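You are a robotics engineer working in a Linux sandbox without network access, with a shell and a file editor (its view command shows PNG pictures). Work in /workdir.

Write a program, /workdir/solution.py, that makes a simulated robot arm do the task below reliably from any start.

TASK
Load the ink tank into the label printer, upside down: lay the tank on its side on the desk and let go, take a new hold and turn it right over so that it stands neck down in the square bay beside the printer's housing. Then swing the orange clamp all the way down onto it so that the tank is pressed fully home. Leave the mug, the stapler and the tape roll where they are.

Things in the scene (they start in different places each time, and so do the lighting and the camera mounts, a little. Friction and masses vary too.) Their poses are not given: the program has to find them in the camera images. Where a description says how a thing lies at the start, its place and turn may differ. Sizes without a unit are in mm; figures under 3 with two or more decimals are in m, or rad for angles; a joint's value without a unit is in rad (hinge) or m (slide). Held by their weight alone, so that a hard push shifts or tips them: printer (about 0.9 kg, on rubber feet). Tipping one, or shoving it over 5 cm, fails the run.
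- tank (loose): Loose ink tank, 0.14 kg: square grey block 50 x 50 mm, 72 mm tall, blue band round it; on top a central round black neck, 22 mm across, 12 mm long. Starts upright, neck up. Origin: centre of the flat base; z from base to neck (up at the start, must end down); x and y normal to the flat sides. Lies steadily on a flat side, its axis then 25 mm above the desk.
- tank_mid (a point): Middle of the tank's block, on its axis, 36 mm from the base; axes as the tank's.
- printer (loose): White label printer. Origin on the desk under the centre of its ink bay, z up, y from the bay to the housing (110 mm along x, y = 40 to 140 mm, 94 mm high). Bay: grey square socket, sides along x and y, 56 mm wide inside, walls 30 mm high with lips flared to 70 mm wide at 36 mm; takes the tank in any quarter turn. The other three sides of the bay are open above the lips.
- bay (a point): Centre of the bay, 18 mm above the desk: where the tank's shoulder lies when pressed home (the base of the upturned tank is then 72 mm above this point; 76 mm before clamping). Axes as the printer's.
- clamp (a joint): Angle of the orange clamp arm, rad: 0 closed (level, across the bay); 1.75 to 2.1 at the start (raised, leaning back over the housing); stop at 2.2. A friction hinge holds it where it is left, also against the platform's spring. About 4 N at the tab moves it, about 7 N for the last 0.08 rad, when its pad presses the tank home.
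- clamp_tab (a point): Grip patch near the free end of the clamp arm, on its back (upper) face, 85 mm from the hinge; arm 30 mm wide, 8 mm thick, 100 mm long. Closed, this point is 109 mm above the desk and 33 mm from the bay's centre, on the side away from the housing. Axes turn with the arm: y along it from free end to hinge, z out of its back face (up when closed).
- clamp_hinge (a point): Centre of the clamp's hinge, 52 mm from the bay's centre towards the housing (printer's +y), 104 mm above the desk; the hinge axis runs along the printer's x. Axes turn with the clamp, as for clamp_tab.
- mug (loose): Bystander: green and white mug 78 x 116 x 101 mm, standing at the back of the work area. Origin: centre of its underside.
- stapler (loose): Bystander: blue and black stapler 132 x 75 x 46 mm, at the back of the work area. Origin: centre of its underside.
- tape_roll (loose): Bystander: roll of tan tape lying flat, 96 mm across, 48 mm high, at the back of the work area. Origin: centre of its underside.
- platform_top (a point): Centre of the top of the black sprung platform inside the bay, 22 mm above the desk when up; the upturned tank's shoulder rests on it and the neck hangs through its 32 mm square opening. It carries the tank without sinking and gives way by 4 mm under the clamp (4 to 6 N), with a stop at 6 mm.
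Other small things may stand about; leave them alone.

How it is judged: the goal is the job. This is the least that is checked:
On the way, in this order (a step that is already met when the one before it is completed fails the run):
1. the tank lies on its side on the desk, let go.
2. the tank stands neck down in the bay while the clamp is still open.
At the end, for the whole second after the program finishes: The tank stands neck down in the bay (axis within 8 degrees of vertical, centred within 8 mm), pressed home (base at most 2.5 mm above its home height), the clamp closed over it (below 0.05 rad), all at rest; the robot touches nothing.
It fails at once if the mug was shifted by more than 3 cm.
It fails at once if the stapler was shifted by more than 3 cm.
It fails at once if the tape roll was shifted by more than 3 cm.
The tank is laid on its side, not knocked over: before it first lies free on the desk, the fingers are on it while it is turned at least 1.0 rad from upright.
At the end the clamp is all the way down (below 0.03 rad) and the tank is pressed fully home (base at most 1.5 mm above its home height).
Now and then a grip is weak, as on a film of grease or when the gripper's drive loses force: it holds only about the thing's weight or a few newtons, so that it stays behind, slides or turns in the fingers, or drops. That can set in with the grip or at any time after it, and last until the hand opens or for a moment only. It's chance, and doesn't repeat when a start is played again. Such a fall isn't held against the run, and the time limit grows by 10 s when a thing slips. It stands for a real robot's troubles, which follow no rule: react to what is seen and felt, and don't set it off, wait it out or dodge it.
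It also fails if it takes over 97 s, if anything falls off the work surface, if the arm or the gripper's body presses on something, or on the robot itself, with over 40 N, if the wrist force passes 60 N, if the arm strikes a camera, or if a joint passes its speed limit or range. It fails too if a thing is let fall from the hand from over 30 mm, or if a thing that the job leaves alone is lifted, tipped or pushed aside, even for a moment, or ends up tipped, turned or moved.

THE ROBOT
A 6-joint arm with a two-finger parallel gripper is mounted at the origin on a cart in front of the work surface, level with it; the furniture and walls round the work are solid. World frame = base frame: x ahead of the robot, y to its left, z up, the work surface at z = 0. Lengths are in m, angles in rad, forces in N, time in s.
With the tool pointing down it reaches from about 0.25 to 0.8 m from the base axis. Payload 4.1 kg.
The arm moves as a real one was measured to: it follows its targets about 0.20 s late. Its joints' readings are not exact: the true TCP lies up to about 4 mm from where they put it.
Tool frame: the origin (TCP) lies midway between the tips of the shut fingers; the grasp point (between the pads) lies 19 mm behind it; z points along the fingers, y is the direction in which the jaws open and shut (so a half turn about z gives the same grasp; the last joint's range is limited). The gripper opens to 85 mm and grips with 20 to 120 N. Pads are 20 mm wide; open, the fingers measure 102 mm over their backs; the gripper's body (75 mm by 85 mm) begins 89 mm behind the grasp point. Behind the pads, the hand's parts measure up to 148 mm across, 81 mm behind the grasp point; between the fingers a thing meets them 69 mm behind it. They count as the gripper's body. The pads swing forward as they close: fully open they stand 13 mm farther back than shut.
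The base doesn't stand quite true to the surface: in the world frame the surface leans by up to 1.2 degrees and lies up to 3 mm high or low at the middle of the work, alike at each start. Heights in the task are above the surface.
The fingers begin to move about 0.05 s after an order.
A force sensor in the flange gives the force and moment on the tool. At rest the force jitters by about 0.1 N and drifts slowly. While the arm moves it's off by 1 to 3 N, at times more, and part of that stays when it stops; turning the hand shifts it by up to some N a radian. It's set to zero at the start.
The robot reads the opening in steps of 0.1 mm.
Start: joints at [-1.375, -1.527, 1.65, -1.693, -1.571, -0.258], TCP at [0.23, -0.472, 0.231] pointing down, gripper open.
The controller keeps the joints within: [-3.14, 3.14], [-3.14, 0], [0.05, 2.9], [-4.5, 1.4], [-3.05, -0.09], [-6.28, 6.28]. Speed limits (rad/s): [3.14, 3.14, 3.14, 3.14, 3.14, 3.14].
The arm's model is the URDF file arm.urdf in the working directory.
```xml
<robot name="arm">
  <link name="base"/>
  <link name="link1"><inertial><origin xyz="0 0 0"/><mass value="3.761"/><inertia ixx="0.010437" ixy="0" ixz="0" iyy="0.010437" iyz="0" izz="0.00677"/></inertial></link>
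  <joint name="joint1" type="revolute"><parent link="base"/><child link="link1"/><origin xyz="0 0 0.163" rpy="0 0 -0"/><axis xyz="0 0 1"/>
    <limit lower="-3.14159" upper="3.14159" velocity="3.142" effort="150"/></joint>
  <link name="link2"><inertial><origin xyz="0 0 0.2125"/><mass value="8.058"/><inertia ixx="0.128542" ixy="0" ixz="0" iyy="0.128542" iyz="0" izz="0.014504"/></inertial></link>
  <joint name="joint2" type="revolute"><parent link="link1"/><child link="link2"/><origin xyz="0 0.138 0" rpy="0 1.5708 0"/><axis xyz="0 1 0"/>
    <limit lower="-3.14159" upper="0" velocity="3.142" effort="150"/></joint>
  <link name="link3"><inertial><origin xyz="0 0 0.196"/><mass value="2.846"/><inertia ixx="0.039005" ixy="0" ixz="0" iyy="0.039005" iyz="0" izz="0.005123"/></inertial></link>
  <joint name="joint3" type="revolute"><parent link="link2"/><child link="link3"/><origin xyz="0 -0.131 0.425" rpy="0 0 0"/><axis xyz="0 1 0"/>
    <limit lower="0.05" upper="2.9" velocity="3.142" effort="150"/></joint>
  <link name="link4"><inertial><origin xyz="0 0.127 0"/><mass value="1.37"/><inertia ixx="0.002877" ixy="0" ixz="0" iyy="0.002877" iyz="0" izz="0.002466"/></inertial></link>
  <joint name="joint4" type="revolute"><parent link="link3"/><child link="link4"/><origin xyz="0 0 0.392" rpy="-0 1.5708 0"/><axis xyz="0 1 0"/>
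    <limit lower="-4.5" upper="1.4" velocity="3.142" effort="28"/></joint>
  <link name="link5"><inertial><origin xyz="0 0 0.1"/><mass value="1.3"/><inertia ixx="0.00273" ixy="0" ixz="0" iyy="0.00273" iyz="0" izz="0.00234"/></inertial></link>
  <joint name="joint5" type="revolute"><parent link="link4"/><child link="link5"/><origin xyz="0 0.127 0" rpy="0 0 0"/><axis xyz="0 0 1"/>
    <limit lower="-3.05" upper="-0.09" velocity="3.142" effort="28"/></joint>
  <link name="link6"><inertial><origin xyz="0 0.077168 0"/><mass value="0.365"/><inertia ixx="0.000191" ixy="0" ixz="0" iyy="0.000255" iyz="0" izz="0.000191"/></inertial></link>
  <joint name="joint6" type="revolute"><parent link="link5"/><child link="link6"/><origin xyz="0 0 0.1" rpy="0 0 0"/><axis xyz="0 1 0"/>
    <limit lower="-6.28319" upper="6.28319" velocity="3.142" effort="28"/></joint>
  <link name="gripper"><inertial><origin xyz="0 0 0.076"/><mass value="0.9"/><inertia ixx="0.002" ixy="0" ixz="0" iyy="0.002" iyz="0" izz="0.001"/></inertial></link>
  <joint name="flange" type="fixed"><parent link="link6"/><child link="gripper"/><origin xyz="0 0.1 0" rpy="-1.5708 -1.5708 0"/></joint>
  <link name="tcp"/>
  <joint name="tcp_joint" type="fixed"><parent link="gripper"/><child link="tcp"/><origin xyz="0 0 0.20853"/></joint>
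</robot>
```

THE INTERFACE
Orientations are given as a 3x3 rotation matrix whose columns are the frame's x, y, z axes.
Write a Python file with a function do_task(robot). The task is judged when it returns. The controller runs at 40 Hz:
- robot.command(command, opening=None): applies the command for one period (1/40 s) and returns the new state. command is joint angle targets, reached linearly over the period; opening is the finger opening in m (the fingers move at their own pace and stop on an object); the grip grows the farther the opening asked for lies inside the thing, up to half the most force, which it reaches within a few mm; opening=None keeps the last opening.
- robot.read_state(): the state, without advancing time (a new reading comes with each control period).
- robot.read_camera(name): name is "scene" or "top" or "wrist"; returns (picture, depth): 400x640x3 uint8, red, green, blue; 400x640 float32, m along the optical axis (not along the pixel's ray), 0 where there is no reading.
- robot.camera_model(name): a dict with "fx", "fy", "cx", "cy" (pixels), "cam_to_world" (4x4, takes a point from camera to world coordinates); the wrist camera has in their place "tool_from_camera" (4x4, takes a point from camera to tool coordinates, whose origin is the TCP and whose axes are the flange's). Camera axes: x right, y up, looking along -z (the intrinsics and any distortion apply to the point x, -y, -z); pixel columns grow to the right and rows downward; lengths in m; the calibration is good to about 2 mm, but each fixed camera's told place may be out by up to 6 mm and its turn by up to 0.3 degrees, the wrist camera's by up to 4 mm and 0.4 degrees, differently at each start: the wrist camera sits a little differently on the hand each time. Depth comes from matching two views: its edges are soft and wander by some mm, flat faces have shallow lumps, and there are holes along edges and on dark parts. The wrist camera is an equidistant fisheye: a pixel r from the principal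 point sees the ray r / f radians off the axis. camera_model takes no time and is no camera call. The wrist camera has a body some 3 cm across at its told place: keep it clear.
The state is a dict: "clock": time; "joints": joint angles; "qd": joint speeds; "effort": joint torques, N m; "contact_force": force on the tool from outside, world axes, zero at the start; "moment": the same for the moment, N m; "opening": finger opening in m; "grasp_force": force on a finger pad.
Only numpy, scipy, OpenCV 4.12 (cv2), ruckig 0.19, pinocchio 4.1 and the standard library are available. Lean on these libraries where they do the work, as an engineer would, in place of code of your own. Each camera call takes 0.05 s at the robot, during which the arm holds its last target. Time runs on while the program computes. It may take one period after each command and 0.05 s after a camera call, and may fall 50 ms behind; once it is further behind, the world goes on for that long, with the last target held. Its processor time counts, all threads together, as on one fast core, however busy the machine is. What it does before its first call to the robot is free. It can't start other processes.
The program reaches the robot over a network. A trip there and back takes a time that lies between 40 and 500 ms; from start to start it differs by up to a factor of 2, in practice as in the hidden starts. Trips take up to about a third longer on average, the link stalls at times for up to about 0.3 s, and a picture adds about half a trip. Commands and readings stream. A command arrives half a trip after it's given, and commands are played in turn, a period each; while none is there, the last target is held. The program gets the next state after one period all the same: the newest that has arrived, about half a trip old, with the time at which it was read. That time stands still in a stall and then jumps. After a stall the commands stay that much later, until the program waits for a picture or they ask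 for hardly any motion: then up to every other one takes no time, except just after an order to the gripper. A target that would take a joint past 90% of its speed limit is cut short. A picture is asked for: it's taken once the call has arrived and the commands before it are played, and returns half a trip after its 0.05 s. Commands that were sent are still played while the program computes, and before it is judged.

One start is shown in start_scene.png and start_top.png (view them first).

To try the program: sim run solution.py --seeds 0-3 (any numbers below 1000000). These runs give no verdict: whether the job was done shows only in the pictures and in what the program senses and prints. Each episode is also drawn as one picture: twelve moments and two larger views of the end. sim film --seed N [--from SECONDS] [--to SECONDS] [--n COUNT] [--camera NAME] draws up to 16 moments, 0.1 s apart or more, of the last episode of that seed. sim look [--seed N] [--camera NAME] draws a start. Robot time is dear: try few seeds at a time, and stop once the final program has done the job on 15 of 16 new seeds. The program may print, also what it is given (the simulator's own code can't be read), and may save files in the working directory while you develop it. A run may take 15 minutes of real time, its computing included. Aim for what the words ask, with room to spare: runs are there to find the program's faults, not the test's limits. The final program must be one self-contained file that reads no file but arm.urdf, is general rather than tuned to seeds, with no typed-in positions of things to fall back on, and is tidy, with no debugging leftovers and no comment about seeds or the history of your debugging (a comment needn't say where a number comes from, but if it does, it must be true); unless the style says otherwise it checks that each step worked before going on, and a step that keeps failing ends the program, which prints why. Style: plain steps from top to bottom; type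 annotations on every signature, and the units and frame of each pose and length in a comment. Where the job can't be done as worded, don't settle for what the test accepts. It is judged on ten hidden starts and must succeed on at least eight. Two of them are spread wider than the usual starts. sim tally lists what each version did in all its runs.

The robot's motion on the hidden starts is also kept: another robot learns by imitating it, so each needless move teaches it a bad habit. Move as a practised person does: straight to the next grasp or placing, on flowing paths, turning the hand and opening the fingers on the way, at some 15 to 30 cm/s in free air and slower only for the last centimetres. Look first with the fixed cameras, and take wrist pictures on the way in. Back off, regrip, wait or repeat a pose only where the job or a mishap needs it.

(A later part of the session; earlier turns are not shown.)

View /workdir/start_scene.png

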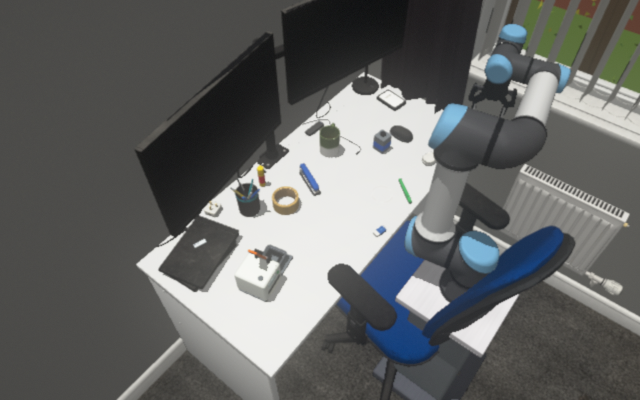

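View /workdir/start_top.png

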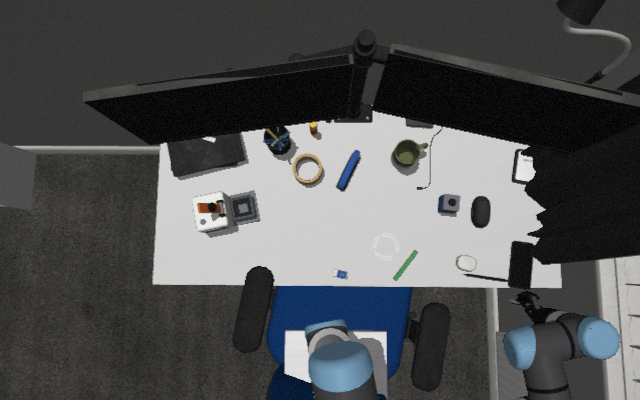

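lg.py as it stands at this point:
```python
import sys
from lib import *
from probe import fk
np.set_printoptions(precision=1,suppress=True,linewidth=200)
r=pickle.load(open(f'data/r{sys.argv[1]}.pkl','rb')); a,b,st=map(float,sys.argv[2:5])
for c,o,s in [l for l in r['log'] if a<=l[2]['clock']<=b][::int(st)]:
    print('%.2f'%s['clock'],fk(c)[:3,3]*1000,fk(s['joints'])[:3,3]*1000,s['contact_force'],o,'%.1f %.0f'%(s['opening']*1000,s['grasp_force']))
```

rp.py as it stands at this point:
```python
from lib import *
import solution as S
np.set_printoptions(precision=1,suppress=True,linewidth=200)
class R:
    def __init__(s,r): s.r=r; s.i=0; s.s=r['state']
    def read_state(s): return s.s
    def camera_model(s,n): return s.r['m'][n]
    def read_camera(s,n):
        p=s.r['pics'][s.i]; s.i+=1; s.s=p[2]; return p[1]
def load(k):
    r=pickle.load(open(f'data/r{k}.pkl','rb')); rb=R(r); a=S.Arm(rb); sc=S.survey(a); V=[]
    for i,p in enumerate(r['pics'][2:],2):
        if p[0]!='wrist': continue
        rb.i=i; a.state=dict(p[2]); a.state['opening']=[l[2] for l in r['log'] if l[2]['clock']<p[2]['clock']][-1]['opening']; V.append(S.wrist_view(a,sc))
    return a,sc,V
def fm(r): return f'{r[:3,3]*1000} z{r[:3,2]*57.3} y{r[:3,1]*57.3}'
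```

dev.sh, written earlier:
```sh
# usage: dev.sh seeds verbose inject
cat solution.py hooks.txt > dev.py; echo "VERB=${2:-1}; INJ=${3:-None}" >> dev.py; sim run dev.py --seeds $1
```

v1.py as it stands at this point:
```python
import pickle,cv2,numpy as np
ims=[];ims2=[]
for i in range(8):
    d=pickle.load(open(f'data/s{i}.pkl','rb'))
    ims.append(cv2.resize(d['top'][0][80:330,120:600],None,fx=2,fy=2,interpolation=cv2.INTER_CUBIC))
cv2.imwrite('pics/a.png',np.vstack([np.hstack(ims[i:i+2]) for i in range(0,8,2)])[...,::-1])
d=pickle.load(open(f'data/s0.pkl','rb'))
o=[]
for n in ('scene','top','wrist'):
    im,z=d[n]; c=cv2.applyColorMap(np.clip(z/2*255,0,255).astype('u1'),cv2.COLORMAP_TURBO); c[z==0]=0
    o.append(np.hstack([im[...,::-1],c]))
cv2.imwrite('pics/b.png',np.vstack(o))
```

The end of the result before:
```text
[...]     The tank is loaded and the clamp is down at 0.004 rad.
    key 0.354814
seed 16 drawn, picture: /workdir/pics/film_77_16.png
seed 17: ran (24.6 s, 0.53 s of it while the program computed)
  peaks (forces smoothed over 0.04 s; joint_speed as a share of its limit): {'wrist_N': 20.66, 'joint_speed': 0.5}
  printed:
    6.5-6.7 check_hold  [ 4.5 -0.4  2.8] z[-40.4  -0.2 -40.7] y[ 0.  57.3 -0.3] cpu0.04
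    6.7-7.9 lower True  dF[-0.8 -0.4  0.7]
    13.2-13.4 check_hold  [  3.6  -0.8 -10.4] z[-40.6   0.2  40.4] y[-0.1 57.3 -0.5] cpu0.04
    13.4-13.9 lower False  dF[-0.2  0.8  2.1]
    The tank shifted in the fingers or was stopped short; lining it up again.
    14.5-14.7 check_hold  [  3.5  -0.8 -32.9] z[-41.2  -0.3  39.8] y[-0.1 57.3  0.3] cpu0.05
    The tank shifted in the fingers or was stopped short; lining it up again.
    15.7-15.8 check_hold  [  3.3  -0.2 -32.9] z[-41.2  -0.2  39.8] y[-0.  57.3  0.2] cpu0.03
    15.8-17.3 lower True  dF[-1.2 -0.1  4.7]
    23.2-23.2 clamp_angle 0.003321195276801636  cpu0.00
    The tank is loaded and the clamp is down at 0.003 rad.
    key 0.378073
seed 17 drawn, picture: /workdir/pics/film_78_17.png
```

```bash
cd /workdir; sh dev.sh 16 0 "(1,2.75,0.12,0.052)"; sim run solution.py --seeds 1000-1015 | grep -v printed
```

```text
seed 16: ran (25.89 s, 0.47 s of it while the program computed)
  peaks (forces smoothed over 0.04 s; joint_speed as a share of its limit): {'wrist_N': 22.66, 'joint_speed': 0.42}
  printed:
    0.1-0.1 clamp_angle 1.9614381776898464  cpu0.01
    7.1-7.3 check_hold  [ 4.6 -0.2  3.4] z[-28.3  -0.4 -49.8] y[-0.6 57.3 -0.1] cpu0.04
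    7.3-7.7 lower False  dF[ 0.8 -0.2  2.1]
    The tank shifted in the fingers or was stopped short; lining it up again.
    8.3-8.5 check_hold  [31.5  0.3 10. ] z[-26.4  -1.6 -50.8] y[ 0.1 57.3 -1.9] cpu0.05
    The tank shifted in the fingers or was stopped short; lining it up again.
    9.4-9.6 check_hold  [31.5 -0.  10. ] z[-26.4  -1.2 -50.8] y[ 0.9 57.3 -1.9] cpu0.04
    9.6-10.9 lower True  dF[-0.4 -1.   7.8]
    17.0-17.2 check_hold  [  3.8   0.2 -10.4] z[-45.8  -0.1  34.4] y[-0.1 57.3  0. ] cpu0.03
    17.2-18.6 lower True  dF[-0.4 -0.3  4.3]
    24.5-24.5 clamp_angle 0.003378298665054749  cpu0.00
    The tank is loaded and the clamp is down at 0.003 rad.
    key 0.354814
seed 16 drawn, picture: /workdir/pics/film_79_16.png
1 run
seed 1000: ran (22.57 s, 0.26 s of it while the program computed)
  peaks (forces smoothed over 0.04 s; joint_speed as a share of its limit): {'wrist_N': 23.68, 'joint_speed': 0.5}
    The tank is loaded and the clamp is down at 0.002 rad.
seed 1001: ran (22.22 s, 0.22 s of it while the program computed)
  peaks (forces smoothed over 0.04 s; joint_speed as a share of its limit): {'wrist_N': 22.54, 'joint_speed': 0.51}
    The tank is loaded and the clamp is down at 0.004 rad.
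seed 1002: ran (21.6 s, 0.23 s of it while the program computed)
  peaks (forces smoothed over 0.04 s; joint_speed as a share of its limit): {'wrist_N': 20.02, 'joint_speed': 0.46}
    The tank is loaded and the clamp is down at 0.001 rad.
seed 1003: ran (21.56 s, 0.25 s of it while the program computed)
  peaks (forces smoothed over 0.04 s; joint_speed as a share of its limit): {'wrist_N': 27.31, 'joint_speed': 0.5}
    The tank is loaded and the clamp is down at 0.006 rad.
seed 1004: ran (27.2 s, 0.42 s of it while the program computed)
  peaks (forces smoothed over 0.04 s; joint_speed as a share of its limit): {'wrist_N': 25.22, 'joint_speed': 0.51}
    Mishap at 12.4 s: the tank slipped out of the fingers.
    The tank is loaded and the clamp is down at -0.000 rad.
seed 1005: ran (22.45 s, 0.22 s of it while the program computed)
  peaks (forces smoothed over 0.04 s; joint_speed as a share of its limit): {'wrist_N': 30.07, 'joint_speed': 0.41}
    The tank is loaded and the clamp is down at -0.001 rad.
seed 1006: ran (22.42 s, 0.26 s of it while the program computed)
  peaks (forces smoothed over 0.04 s; joint_speed as a share of its limit): {'wrist_N': 25.51, 'joint_speed': 0.47}
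    The tank is loaded and the clamp is down at 0.001 rad.
seed 1007: ran (22.42 s, 0.17 s of it while the program computed)
  peaks (forces smoothed over 0.04 s; joint_speed as a share of its limit): {'wrist_N': 27.16, 'joint_speed': 0.45}
    The tank is loaded and the clamp is down at -0.002 rad.
seed 1008: ran (21.79 s, 0.24 s of it while the program computed)
  peaks (forces smoothed over 0.04 s; joint_speed as a share of its limit): {'wrist_N': 22.2, 'joint_speed': 0.5}
    The tank is loaded and the clamp is down at 0.004 rad.
seed 1009: ran (22.24 s, 0.29 s of it while the program computed)
  peaks (forces smoothed over 0.04 s; joint_speed as a share of its limit): {'wrist_N': 20.43, 'joint_speed': 0.41}
    The tank is loaded and the clamp is down at 0.007 rad.
seed 1010: ran (22.36 s, 0.19 s of it while the program computed)
  peaks (forces smoothed over 0.04 s; joint_speed as a share of its limit): {'wrist_N': 22.16, 'joint_speed': 0.51}
    The tank is loaded and the clamp is down at 0.000 rad.
seed 1011: ran (22.34 s, 0.21 s of it while the program computed)
  peaks (forces smoothed over 0.04 s; joint_speed as a share of its limit): {'wrist_N': 20.78, 'joint_speed': 0.5}
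    The tank is loaded and the clamp is down at 0.000 rad.
seed 1012: ran (23.02 s, 0.56 s of it while the program computed)
  peaks (forces smoothed over 0.04 s; joint_speed as a share of its limit): {'wrist_N': 25.39, 'joint_speed': 0.48}
    Stopped: what the wrist camera sees is not the bay.
seed 1013: ran (22.39 s, 0.37 s of it while the program computed)
  peaks (forces smoothed over 0.04 s; joint_speed as a share of its limit): {'wrist_N': 23.04, 'joint_speed': 0.47}
    The tank is loaded and the clamp is down at 0.001 rad.
seed 1014: ran (22.47 s, 0.18 s of it while the program computed)
  peaks (forces smoothed over 0.04 s; joint_speed as a share of its limit): {'wrist_N': 23.52, 'joint_speed': 0.5}
    The tank is loaded and the clamp is down at 0.001 rad.
seed 1015: ran (22.56 s, 0.42 s of it while the program computed)
  peaks (forces smoothed over 0.04 s; joint_speed as a share of its limit): {'wrist_N': 20.78, 'joint_speed': 0.42}
    The tank is loaded and the clamp is down at 0.006 rad.
seed 1000 drawn, picture: /workdir/pics/film_95_1000.png
seed 1001 drawn, picture: /workdir/pics/film_95_1001.png
seed 1002 drawn, picture: /workdir/pics/film_95_1002.png
seed 1003 drawn, picture: /workdir/pics/film_95_1003.png
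seed 1004 drawn, picture: /workdir/pics/film_95_1004.png
seed 1005 drawn, picture: /workdir/pics/film_95_1005.png
seed 1006 drawn, picture: /workdir/pics/film_95_1006.png
seed 1007 drawn, picture: /workdir/pics/film_95_1007.png
seed 1008 drawn, picture: /workdir/pics/film_95_1008.png
seed 1009 drawn, picture: /workdir/pics/film_95_1009.png
seed 1010 drawn, picture: /workdir/pics/film_95_1010.png
seed 1011 drawn, picture: /workdir/pics/film_95_1011.png
seed 1012 drawn, picture: /workdir/pics/film_95_1012.png
seed 1013 drawn, picture: /workdir/pics/film_95_1013.png
seed 1014 drawn, picture: /workdir/pics/film_95_1014.png
seed 1015 drawn, picture: /workdir/pics/film_95_1015.png
16 run
```

```bash
cd /workdir; sim tally | tail -22; python3 - <<'E'
import cv2,numpy as np
o=[]
for s in range(1000,1016):
    a=cv2.imread(f'pics/film_95_{s}.png')[675:][130:330,190:410]; a=cv2.resize(a,None,fx=2,fy=2); cv2.putText(a,str(s),(5,25),0,.8,(0,0,255),2); o.append(a)
cv2.imwrite('pics/b.png',np.vstack([np.hstack(o[i:i+4]) for i in range(0,16,4)]))
E
sh dev.sh 1012 1
```

View /workdir/pics/b.png

```text
versions 1-14: 67 runs
version 15, dev.py: 1 runs, on seeds 45; peak wrist force 20 N, highest fall 19 mm, largest shift of a thing to be left alone 0 mm
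version 16, dev.py: 1 runs, on seeds 12; peak wrist force 27 N, highest fall 25 mm, largest shift of a thing to be left alone 0 mm
version 17, dev.py: 1 runs, on seeds 27; peak wrist force 22 N, highest fall 41 mm, largest shift of a thing to be left alone 0 mm
version 18, dev.py: 1 runs, on seeds 48; peak wrist force 6 N, highest fall 34 mm, largest shift of a thing to be left alone 0 mm
version 19, dev.py: 1 runs, on seeds 15; peak wrist force 25 N, highest fall 0 mm, largest shift of a thing to be left alone 0 mm
version 20, dev.py: 1 runs, on seeds 48; peak wrist force 23 N, highest fall 38 mm, largest shift of a thing to be left alone 0 mm
version 21, dev.py: 1 runs, on seeds 25; peak wrist force 22 N, highest fall 0 mm, largest shift of a thing to be left alone 0 mm
version 22, dev.py: 1 runs, on seeds 16; peak wrist force 62 N, highest fall 26 mm, largest shift of a thing to be left alone 0 mm
version 23, exp.py: 1 runs, on seeds 14; peak wrist force 20 N, highest fall 0 mm, largest shift of a thing to be left alone 0 mm
version 24, dev.py: 2 runs, on seeds 16; peak wrist force 23 N, highest fall 26 mm, largest shift of a thing to be left alone 0 mm
version 25, dev.py: 1 runs, on seeds 17; peak wrist force 21 N, highest fall 4 mm, largest shift of a thing to be left alone 0 mm
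version 26, solution.py as it stands: 16 runs, on seeds 1000-1015; peak wrist force 30 N, highest fall 0 mm, largest shift of a thing to be left alone 0 mm
seed 1012: ran (25.49 s, 0.91 s of it while the program computed)
  peaks (forces smoothed over 0.04 s; joint_speed as a share of its limit): {'wrist_N': 31.15, 'joint_speed': 0.48}
  printed:
    0.1-0.1 clamp_angle 1.9359064060613949  cpu0.01
    0.0-0.5 survey   cpu0.22
    0.5-0.5 route   cpu0.01
    3.7-3.7 locate_tank [ 583.2 -113.6   35.1] z[ 1.4  0.1 57.3] y[-51.8 -24.4   1.3]  cpu0.02
    0.5-5.2 take   dF[-0.2  1.4 12.5]
    5.2-5.2 route   cpu0.01
    7.5-7.5 locate_tank [489.1  -8.1  69.9] z[ 11.  -56.2   0.2] y[-56.2 -11.    0. ]  cpu0.02
    7.2-7.5 check_hold  [ 4.1 -0.   2.9] z[-40.4  -0.1 -40.6] y[-0.  57.3 -0.1] cpu0.04
    7.5-8.8 lower True  dF[-0.8  1.1 -0.1]
    9.2-9.2 locate_tank [489.3  -8.8  28.2] z[ 10.7 -56.3  -0.2] y[-56.3 -10.7  -0.4]  cpu0.02
    8.8-9.2 let_go  [244.1 -53.7  33. ] z[57.3  0.2  0. ] y[-0.2 57.3  0. ] dF[-1.2 -0.4  5.2]
    11.3-11.3 locate_tank [488.8 -10.1  24.9] z[ 11.8 -56.1  -0.2] y[-56.1 -11.8   1. ]  cpu0.02
    9.2-11.6 take   dF[-1.1 -4.3 16.4]
    11.6-11.6 route   cpu0.01
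    13.9-13.9 locate_tank [389.1 220.5 108.3] z[  0.4   0.  -57.3] y[-56.1 -11.6  -0.4]  cpu0.22
    13.7-13.9 check_hold  [  4.2  -0.7 -11.7] z[-45.8  -0.2  34.5] y[-0.6 57.3 -0.4] cpu0.24
    13.9-13.9 locate_printer [382.9 220.5   3.3] z[-0.8 -0.4 57.3] y[-9.1 56.6  0.2]  cpu0.04
    13.9-15.2 lower False  dF[-7.6  3.3 35.7]
    The tank shifted in the fingers or was stopped short; lining it up again.
    16.4-16.4 locate_tank [381.4 220.  112.4] z[  0.3   0.1 -57.3] y[-56.5  -9.6  -0.3]  cpu0.24
    16.2-16.4 check_hold  [  4.6  -0.5 -12.8] z[-45.8  -0.8  34.4] y[-0.6 57.3  0.6] cpu0.26
    16.4-16.4 locate_printer [379.1 223.3   3.2] z[-0.8 -0.3 57.3] y[-11.1  56.2   0.2]  cpu0.07
    16.4-18.1 lower True  dF[-1.1 -0.5  4.7]
    18.5-18.5 locate_tank [378.7 222.4  62.4] z[  1.1   0.4 -57.3] y[-56.1 -11.5  -1.1]  cpu0.02
    18.1-18.5 let_go  [ 0.6 -0.3 -1.2] z[-0.2 -1.1 57.3] y[ 0.4 57.3  1.1] dF[ 1.2  0.2 -2.5]
    Stopped: what the wrist camera sees is not the bay.
    key 0.388159
seed 1012 drawn, picture: /workdir/pics/film_96_1012.png
1 run
```

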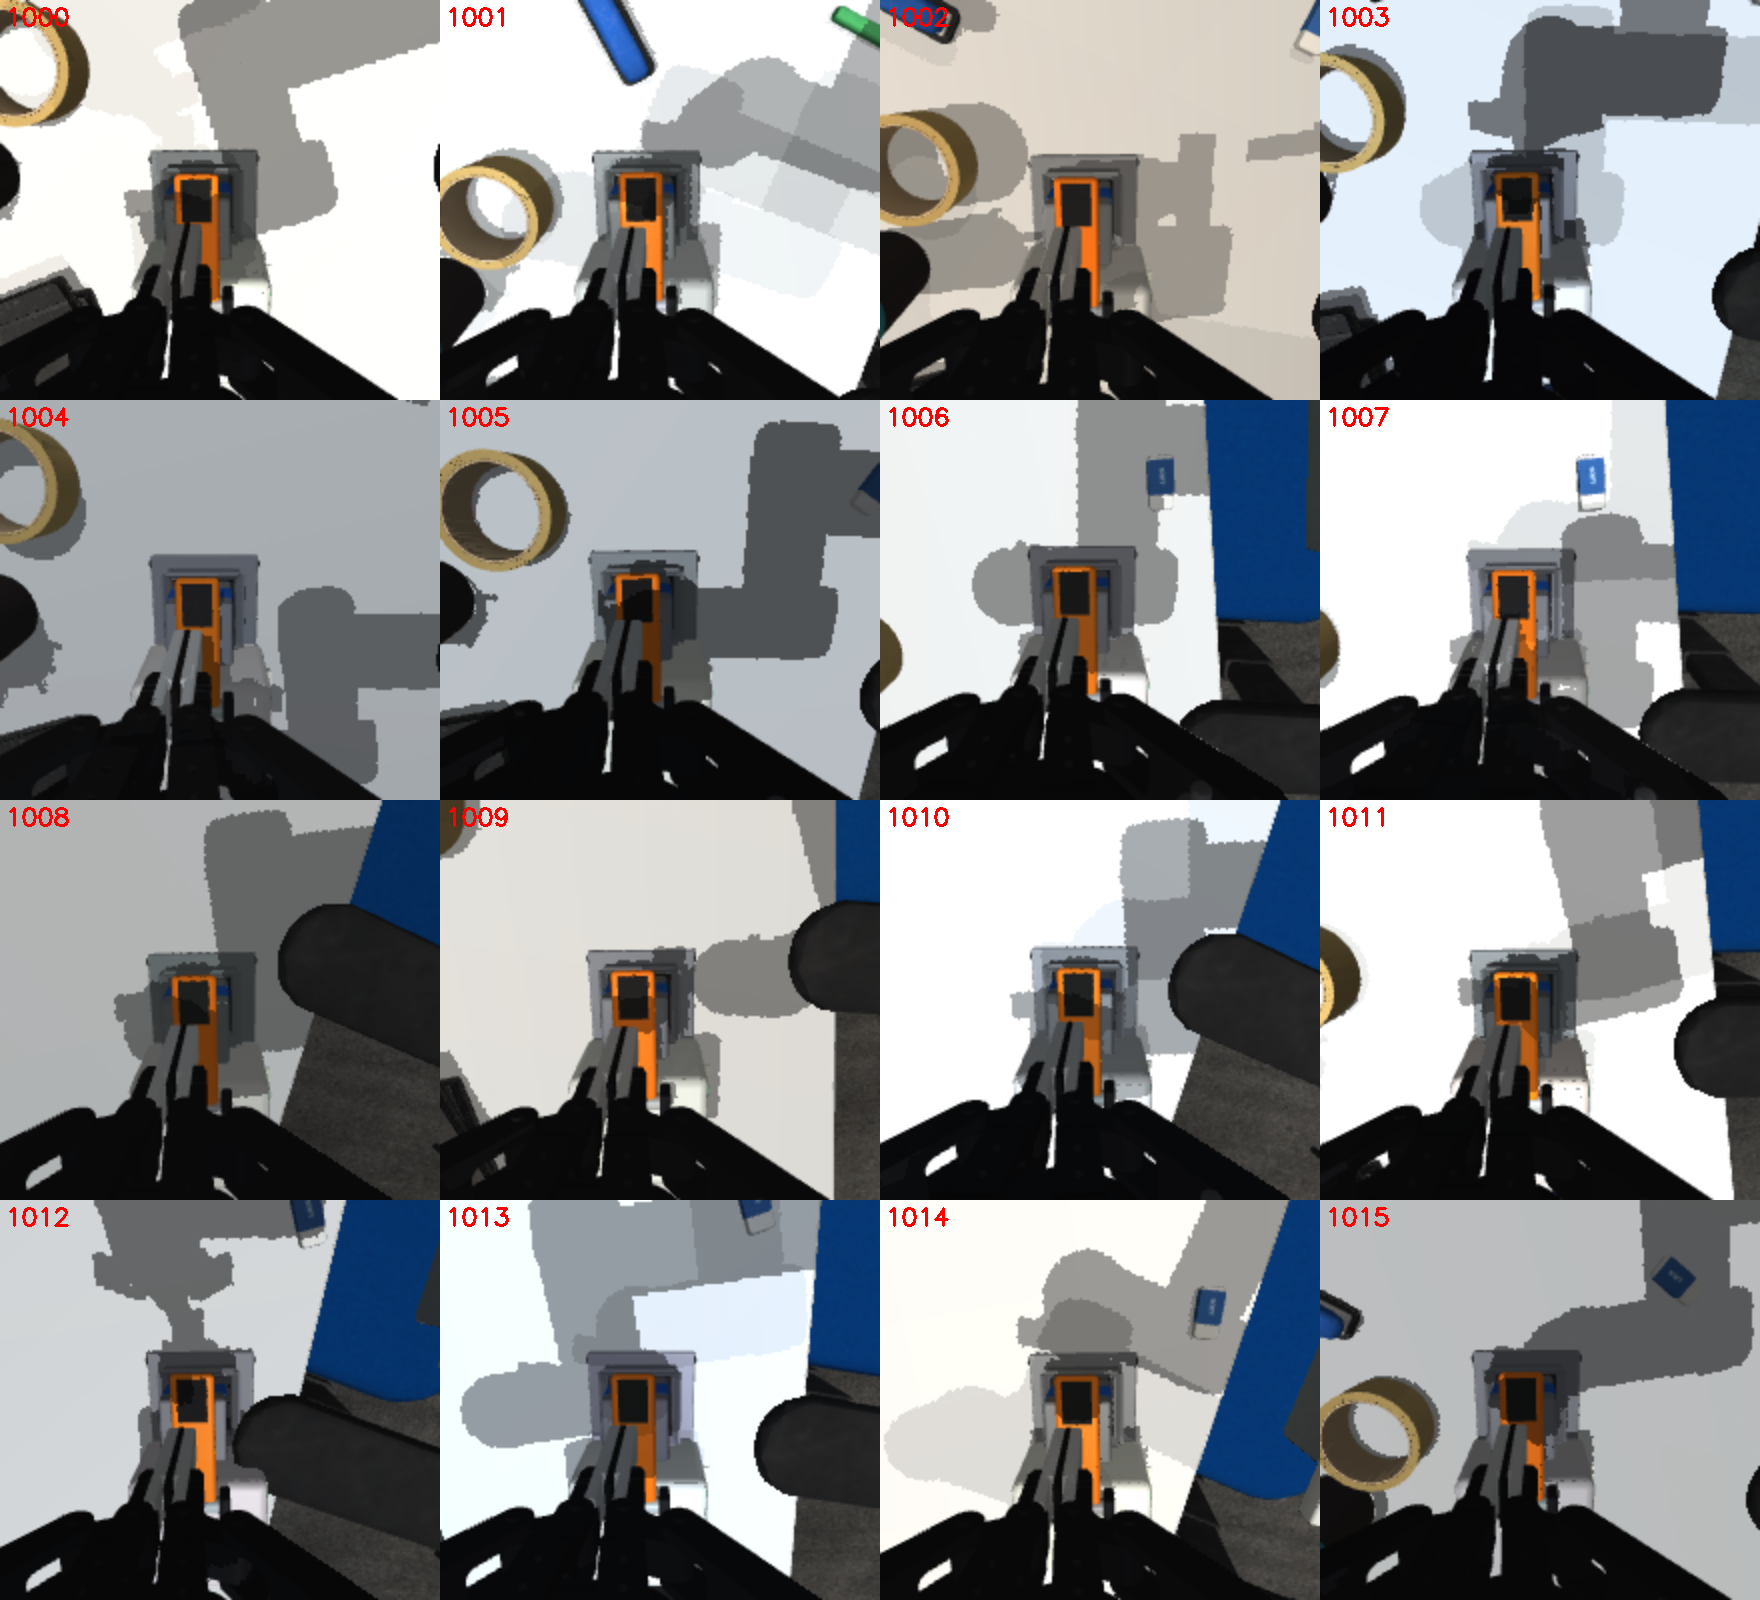

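```bash
cd /workdir; export OMP_NUM_THREADS=1; python3 lg.py 0.388159 14.6 15.6 3; cat > t10.py <<'E'
from rp import *
a,sc,V=load('0.388159'); print('survey',fm(sc.printer)); P0=sc.printer.copy(); o=[]
for v in (V[4],V[5],V[-1]):
    sc.tank=S.locate_tank(sc,v,v.hand@np.linalg.inv(S.LOADING_HOLDS[1])) if v is not V[-1] else S.seat(sc.printer)
    try: p=S.locate_printer(sc,v)
    except S.Mishap as e: print(e); p=sc.printer
    print(fm(p),fm(S.relative(sc.tank,v.hand))); L=S.to_local(p,v.points); L=L[(abs(L[:,:2]).max(1)<.13)&(L[:,2]>.003)&(L[:,2]<.15)]; d=abs(S.printer_distance(L))
    im=np.zeros((620,1700,3),'u1')
    O=S.to_local(p,sc.others.data); O=O[abs(O[:,:2]).max(1)<.13]
    for q in O*3000: cv2.circle(im,(int(420+q[0]),int(330-q[1])),3,(255,100,0),-1); cv2.circle(im,(int(1270+q[0]),int(600-q[2])),3,(255,100,0),-1)
    for q,e in zip(L*3000,d):
        c=(0,255,0) if e<.002 else (0,0,255); cv2.circle(im,(int(420+q[0]),int(330-q[1])),1,c,-1); cv2.circle(im,(int(1270+q[0]),int(600-q[2])),1,c,-1)
    for q in S.placed(S.relative(p,S.seat(p)@S.LOADING_HOLDS[1]),S.hand_spheres(S.OPEN))*3000: cv2.circle(im,(int(1270+q[0]),int(600-q[2])),int(q[3]),(200,200,200))
    o.append(im)
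cv2.imwrite('pics/a.png',np.vstack(o)); print([round(1000*S.clearance(a,sc,S.seat(P0)@h)) for h in S.LOADING_HOLDS])
E
python3 t10.py
```

View /workdir/pics/a.png

```text
14.60 [380.  232.3  77.2] [385.7 233.3  99.9] [-0.1  3.4  0.1] 0.038 48.1 62
14.68 [380.  232.1  71.1] [384.2 233.1  96. ] [-0.8  4.2  0.9] 0.038 48.1 62
14.74 [380.1 232.   66.5] [382.7 232.8  91.1] [-0.4  3.5  0.1] 0.038 48.1 62
14.82 [380.1 232.   62.9] [381.4 232.5  84. ] [-1.4  3.5 -0. ] 0.038 48.1 62
14.90 [380.1 231.9  60.3] [380.7 232.3  77.7] [-0.6  3.5  0.2] 0.038 48.1 62
14.97 [380.1 231.9  58.6] [380.4 232.2  72.8] [-1.   3.5 -0.3] 0.038 48.1 62
15.01 [380.1 231.9  57.4] [380.3 232.1  70.1] [-0.4  3.8  0.2] 0.038 48.1 62
15.12 [380.1 231.8  56.6] [380.2 232.1  64.6] [-1.4  9.1  6.3] 0.038 48.1 62
15.20 [380.2 232.1  64.6] [380.8 232.7  62.8] [-2.5  9.3  1.2] 0.038 48.1 64
15.28 [380.1 232.1  65.9] [380.  232.2  60.2] [-1.6  7.7  1.1] 0.038 48.1 64
15.36 [380.1 232.2  69.8] [379.9 232.2  58.7] [-1.4  8.4  1.2] 0.038 48.1 64
15.43 [380.1 232.3  76.3] [379.7 232.2  58.9] [-1.2  6.7 -1.5] 0.038 48.1 64
15.50 [380.  232.5  84.9] [379.8 232.2  61.2] [-1.4  7.4 -1.1] 0.038 48.1 64
15.57 [380.  232.6  93.7] [379.9 232.2  63.7] [-1.2  6.4 -1.3] 0.038 48.1 64
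survey [389.8 220.5   0. ] z[ 0.   0.  57.3] y[-11.   56.2   0. ]
[382.1 225.3   3.1] z[-0.8 -0.5 57.3] y[-10.9  56.2   0.3] [  4.5  -0.7 -11.9] z[-45.7  -0.2  34.6] y[-0.6 57.3 -0.4]
[382.1 223.8   3.7] z[-0.8 -0.3 57.3] y[-10.9  56.3   0.2] [-4.5 -1.2 12. ] z[ 45.6  -0.6 -34.7] y[ 0.7 57.3 -0.1]
what the wrist camera sees is not the bay
[381.3 223.5   3.7] z[ 0.   0.  57.3] y[-10.9  56.3   0. ] [  23.4    2.7 -116.6] z[-0.1 -0.1 57.3] y[ 0.3 57.3  0.1]
[18, 18, 18, 18]
```

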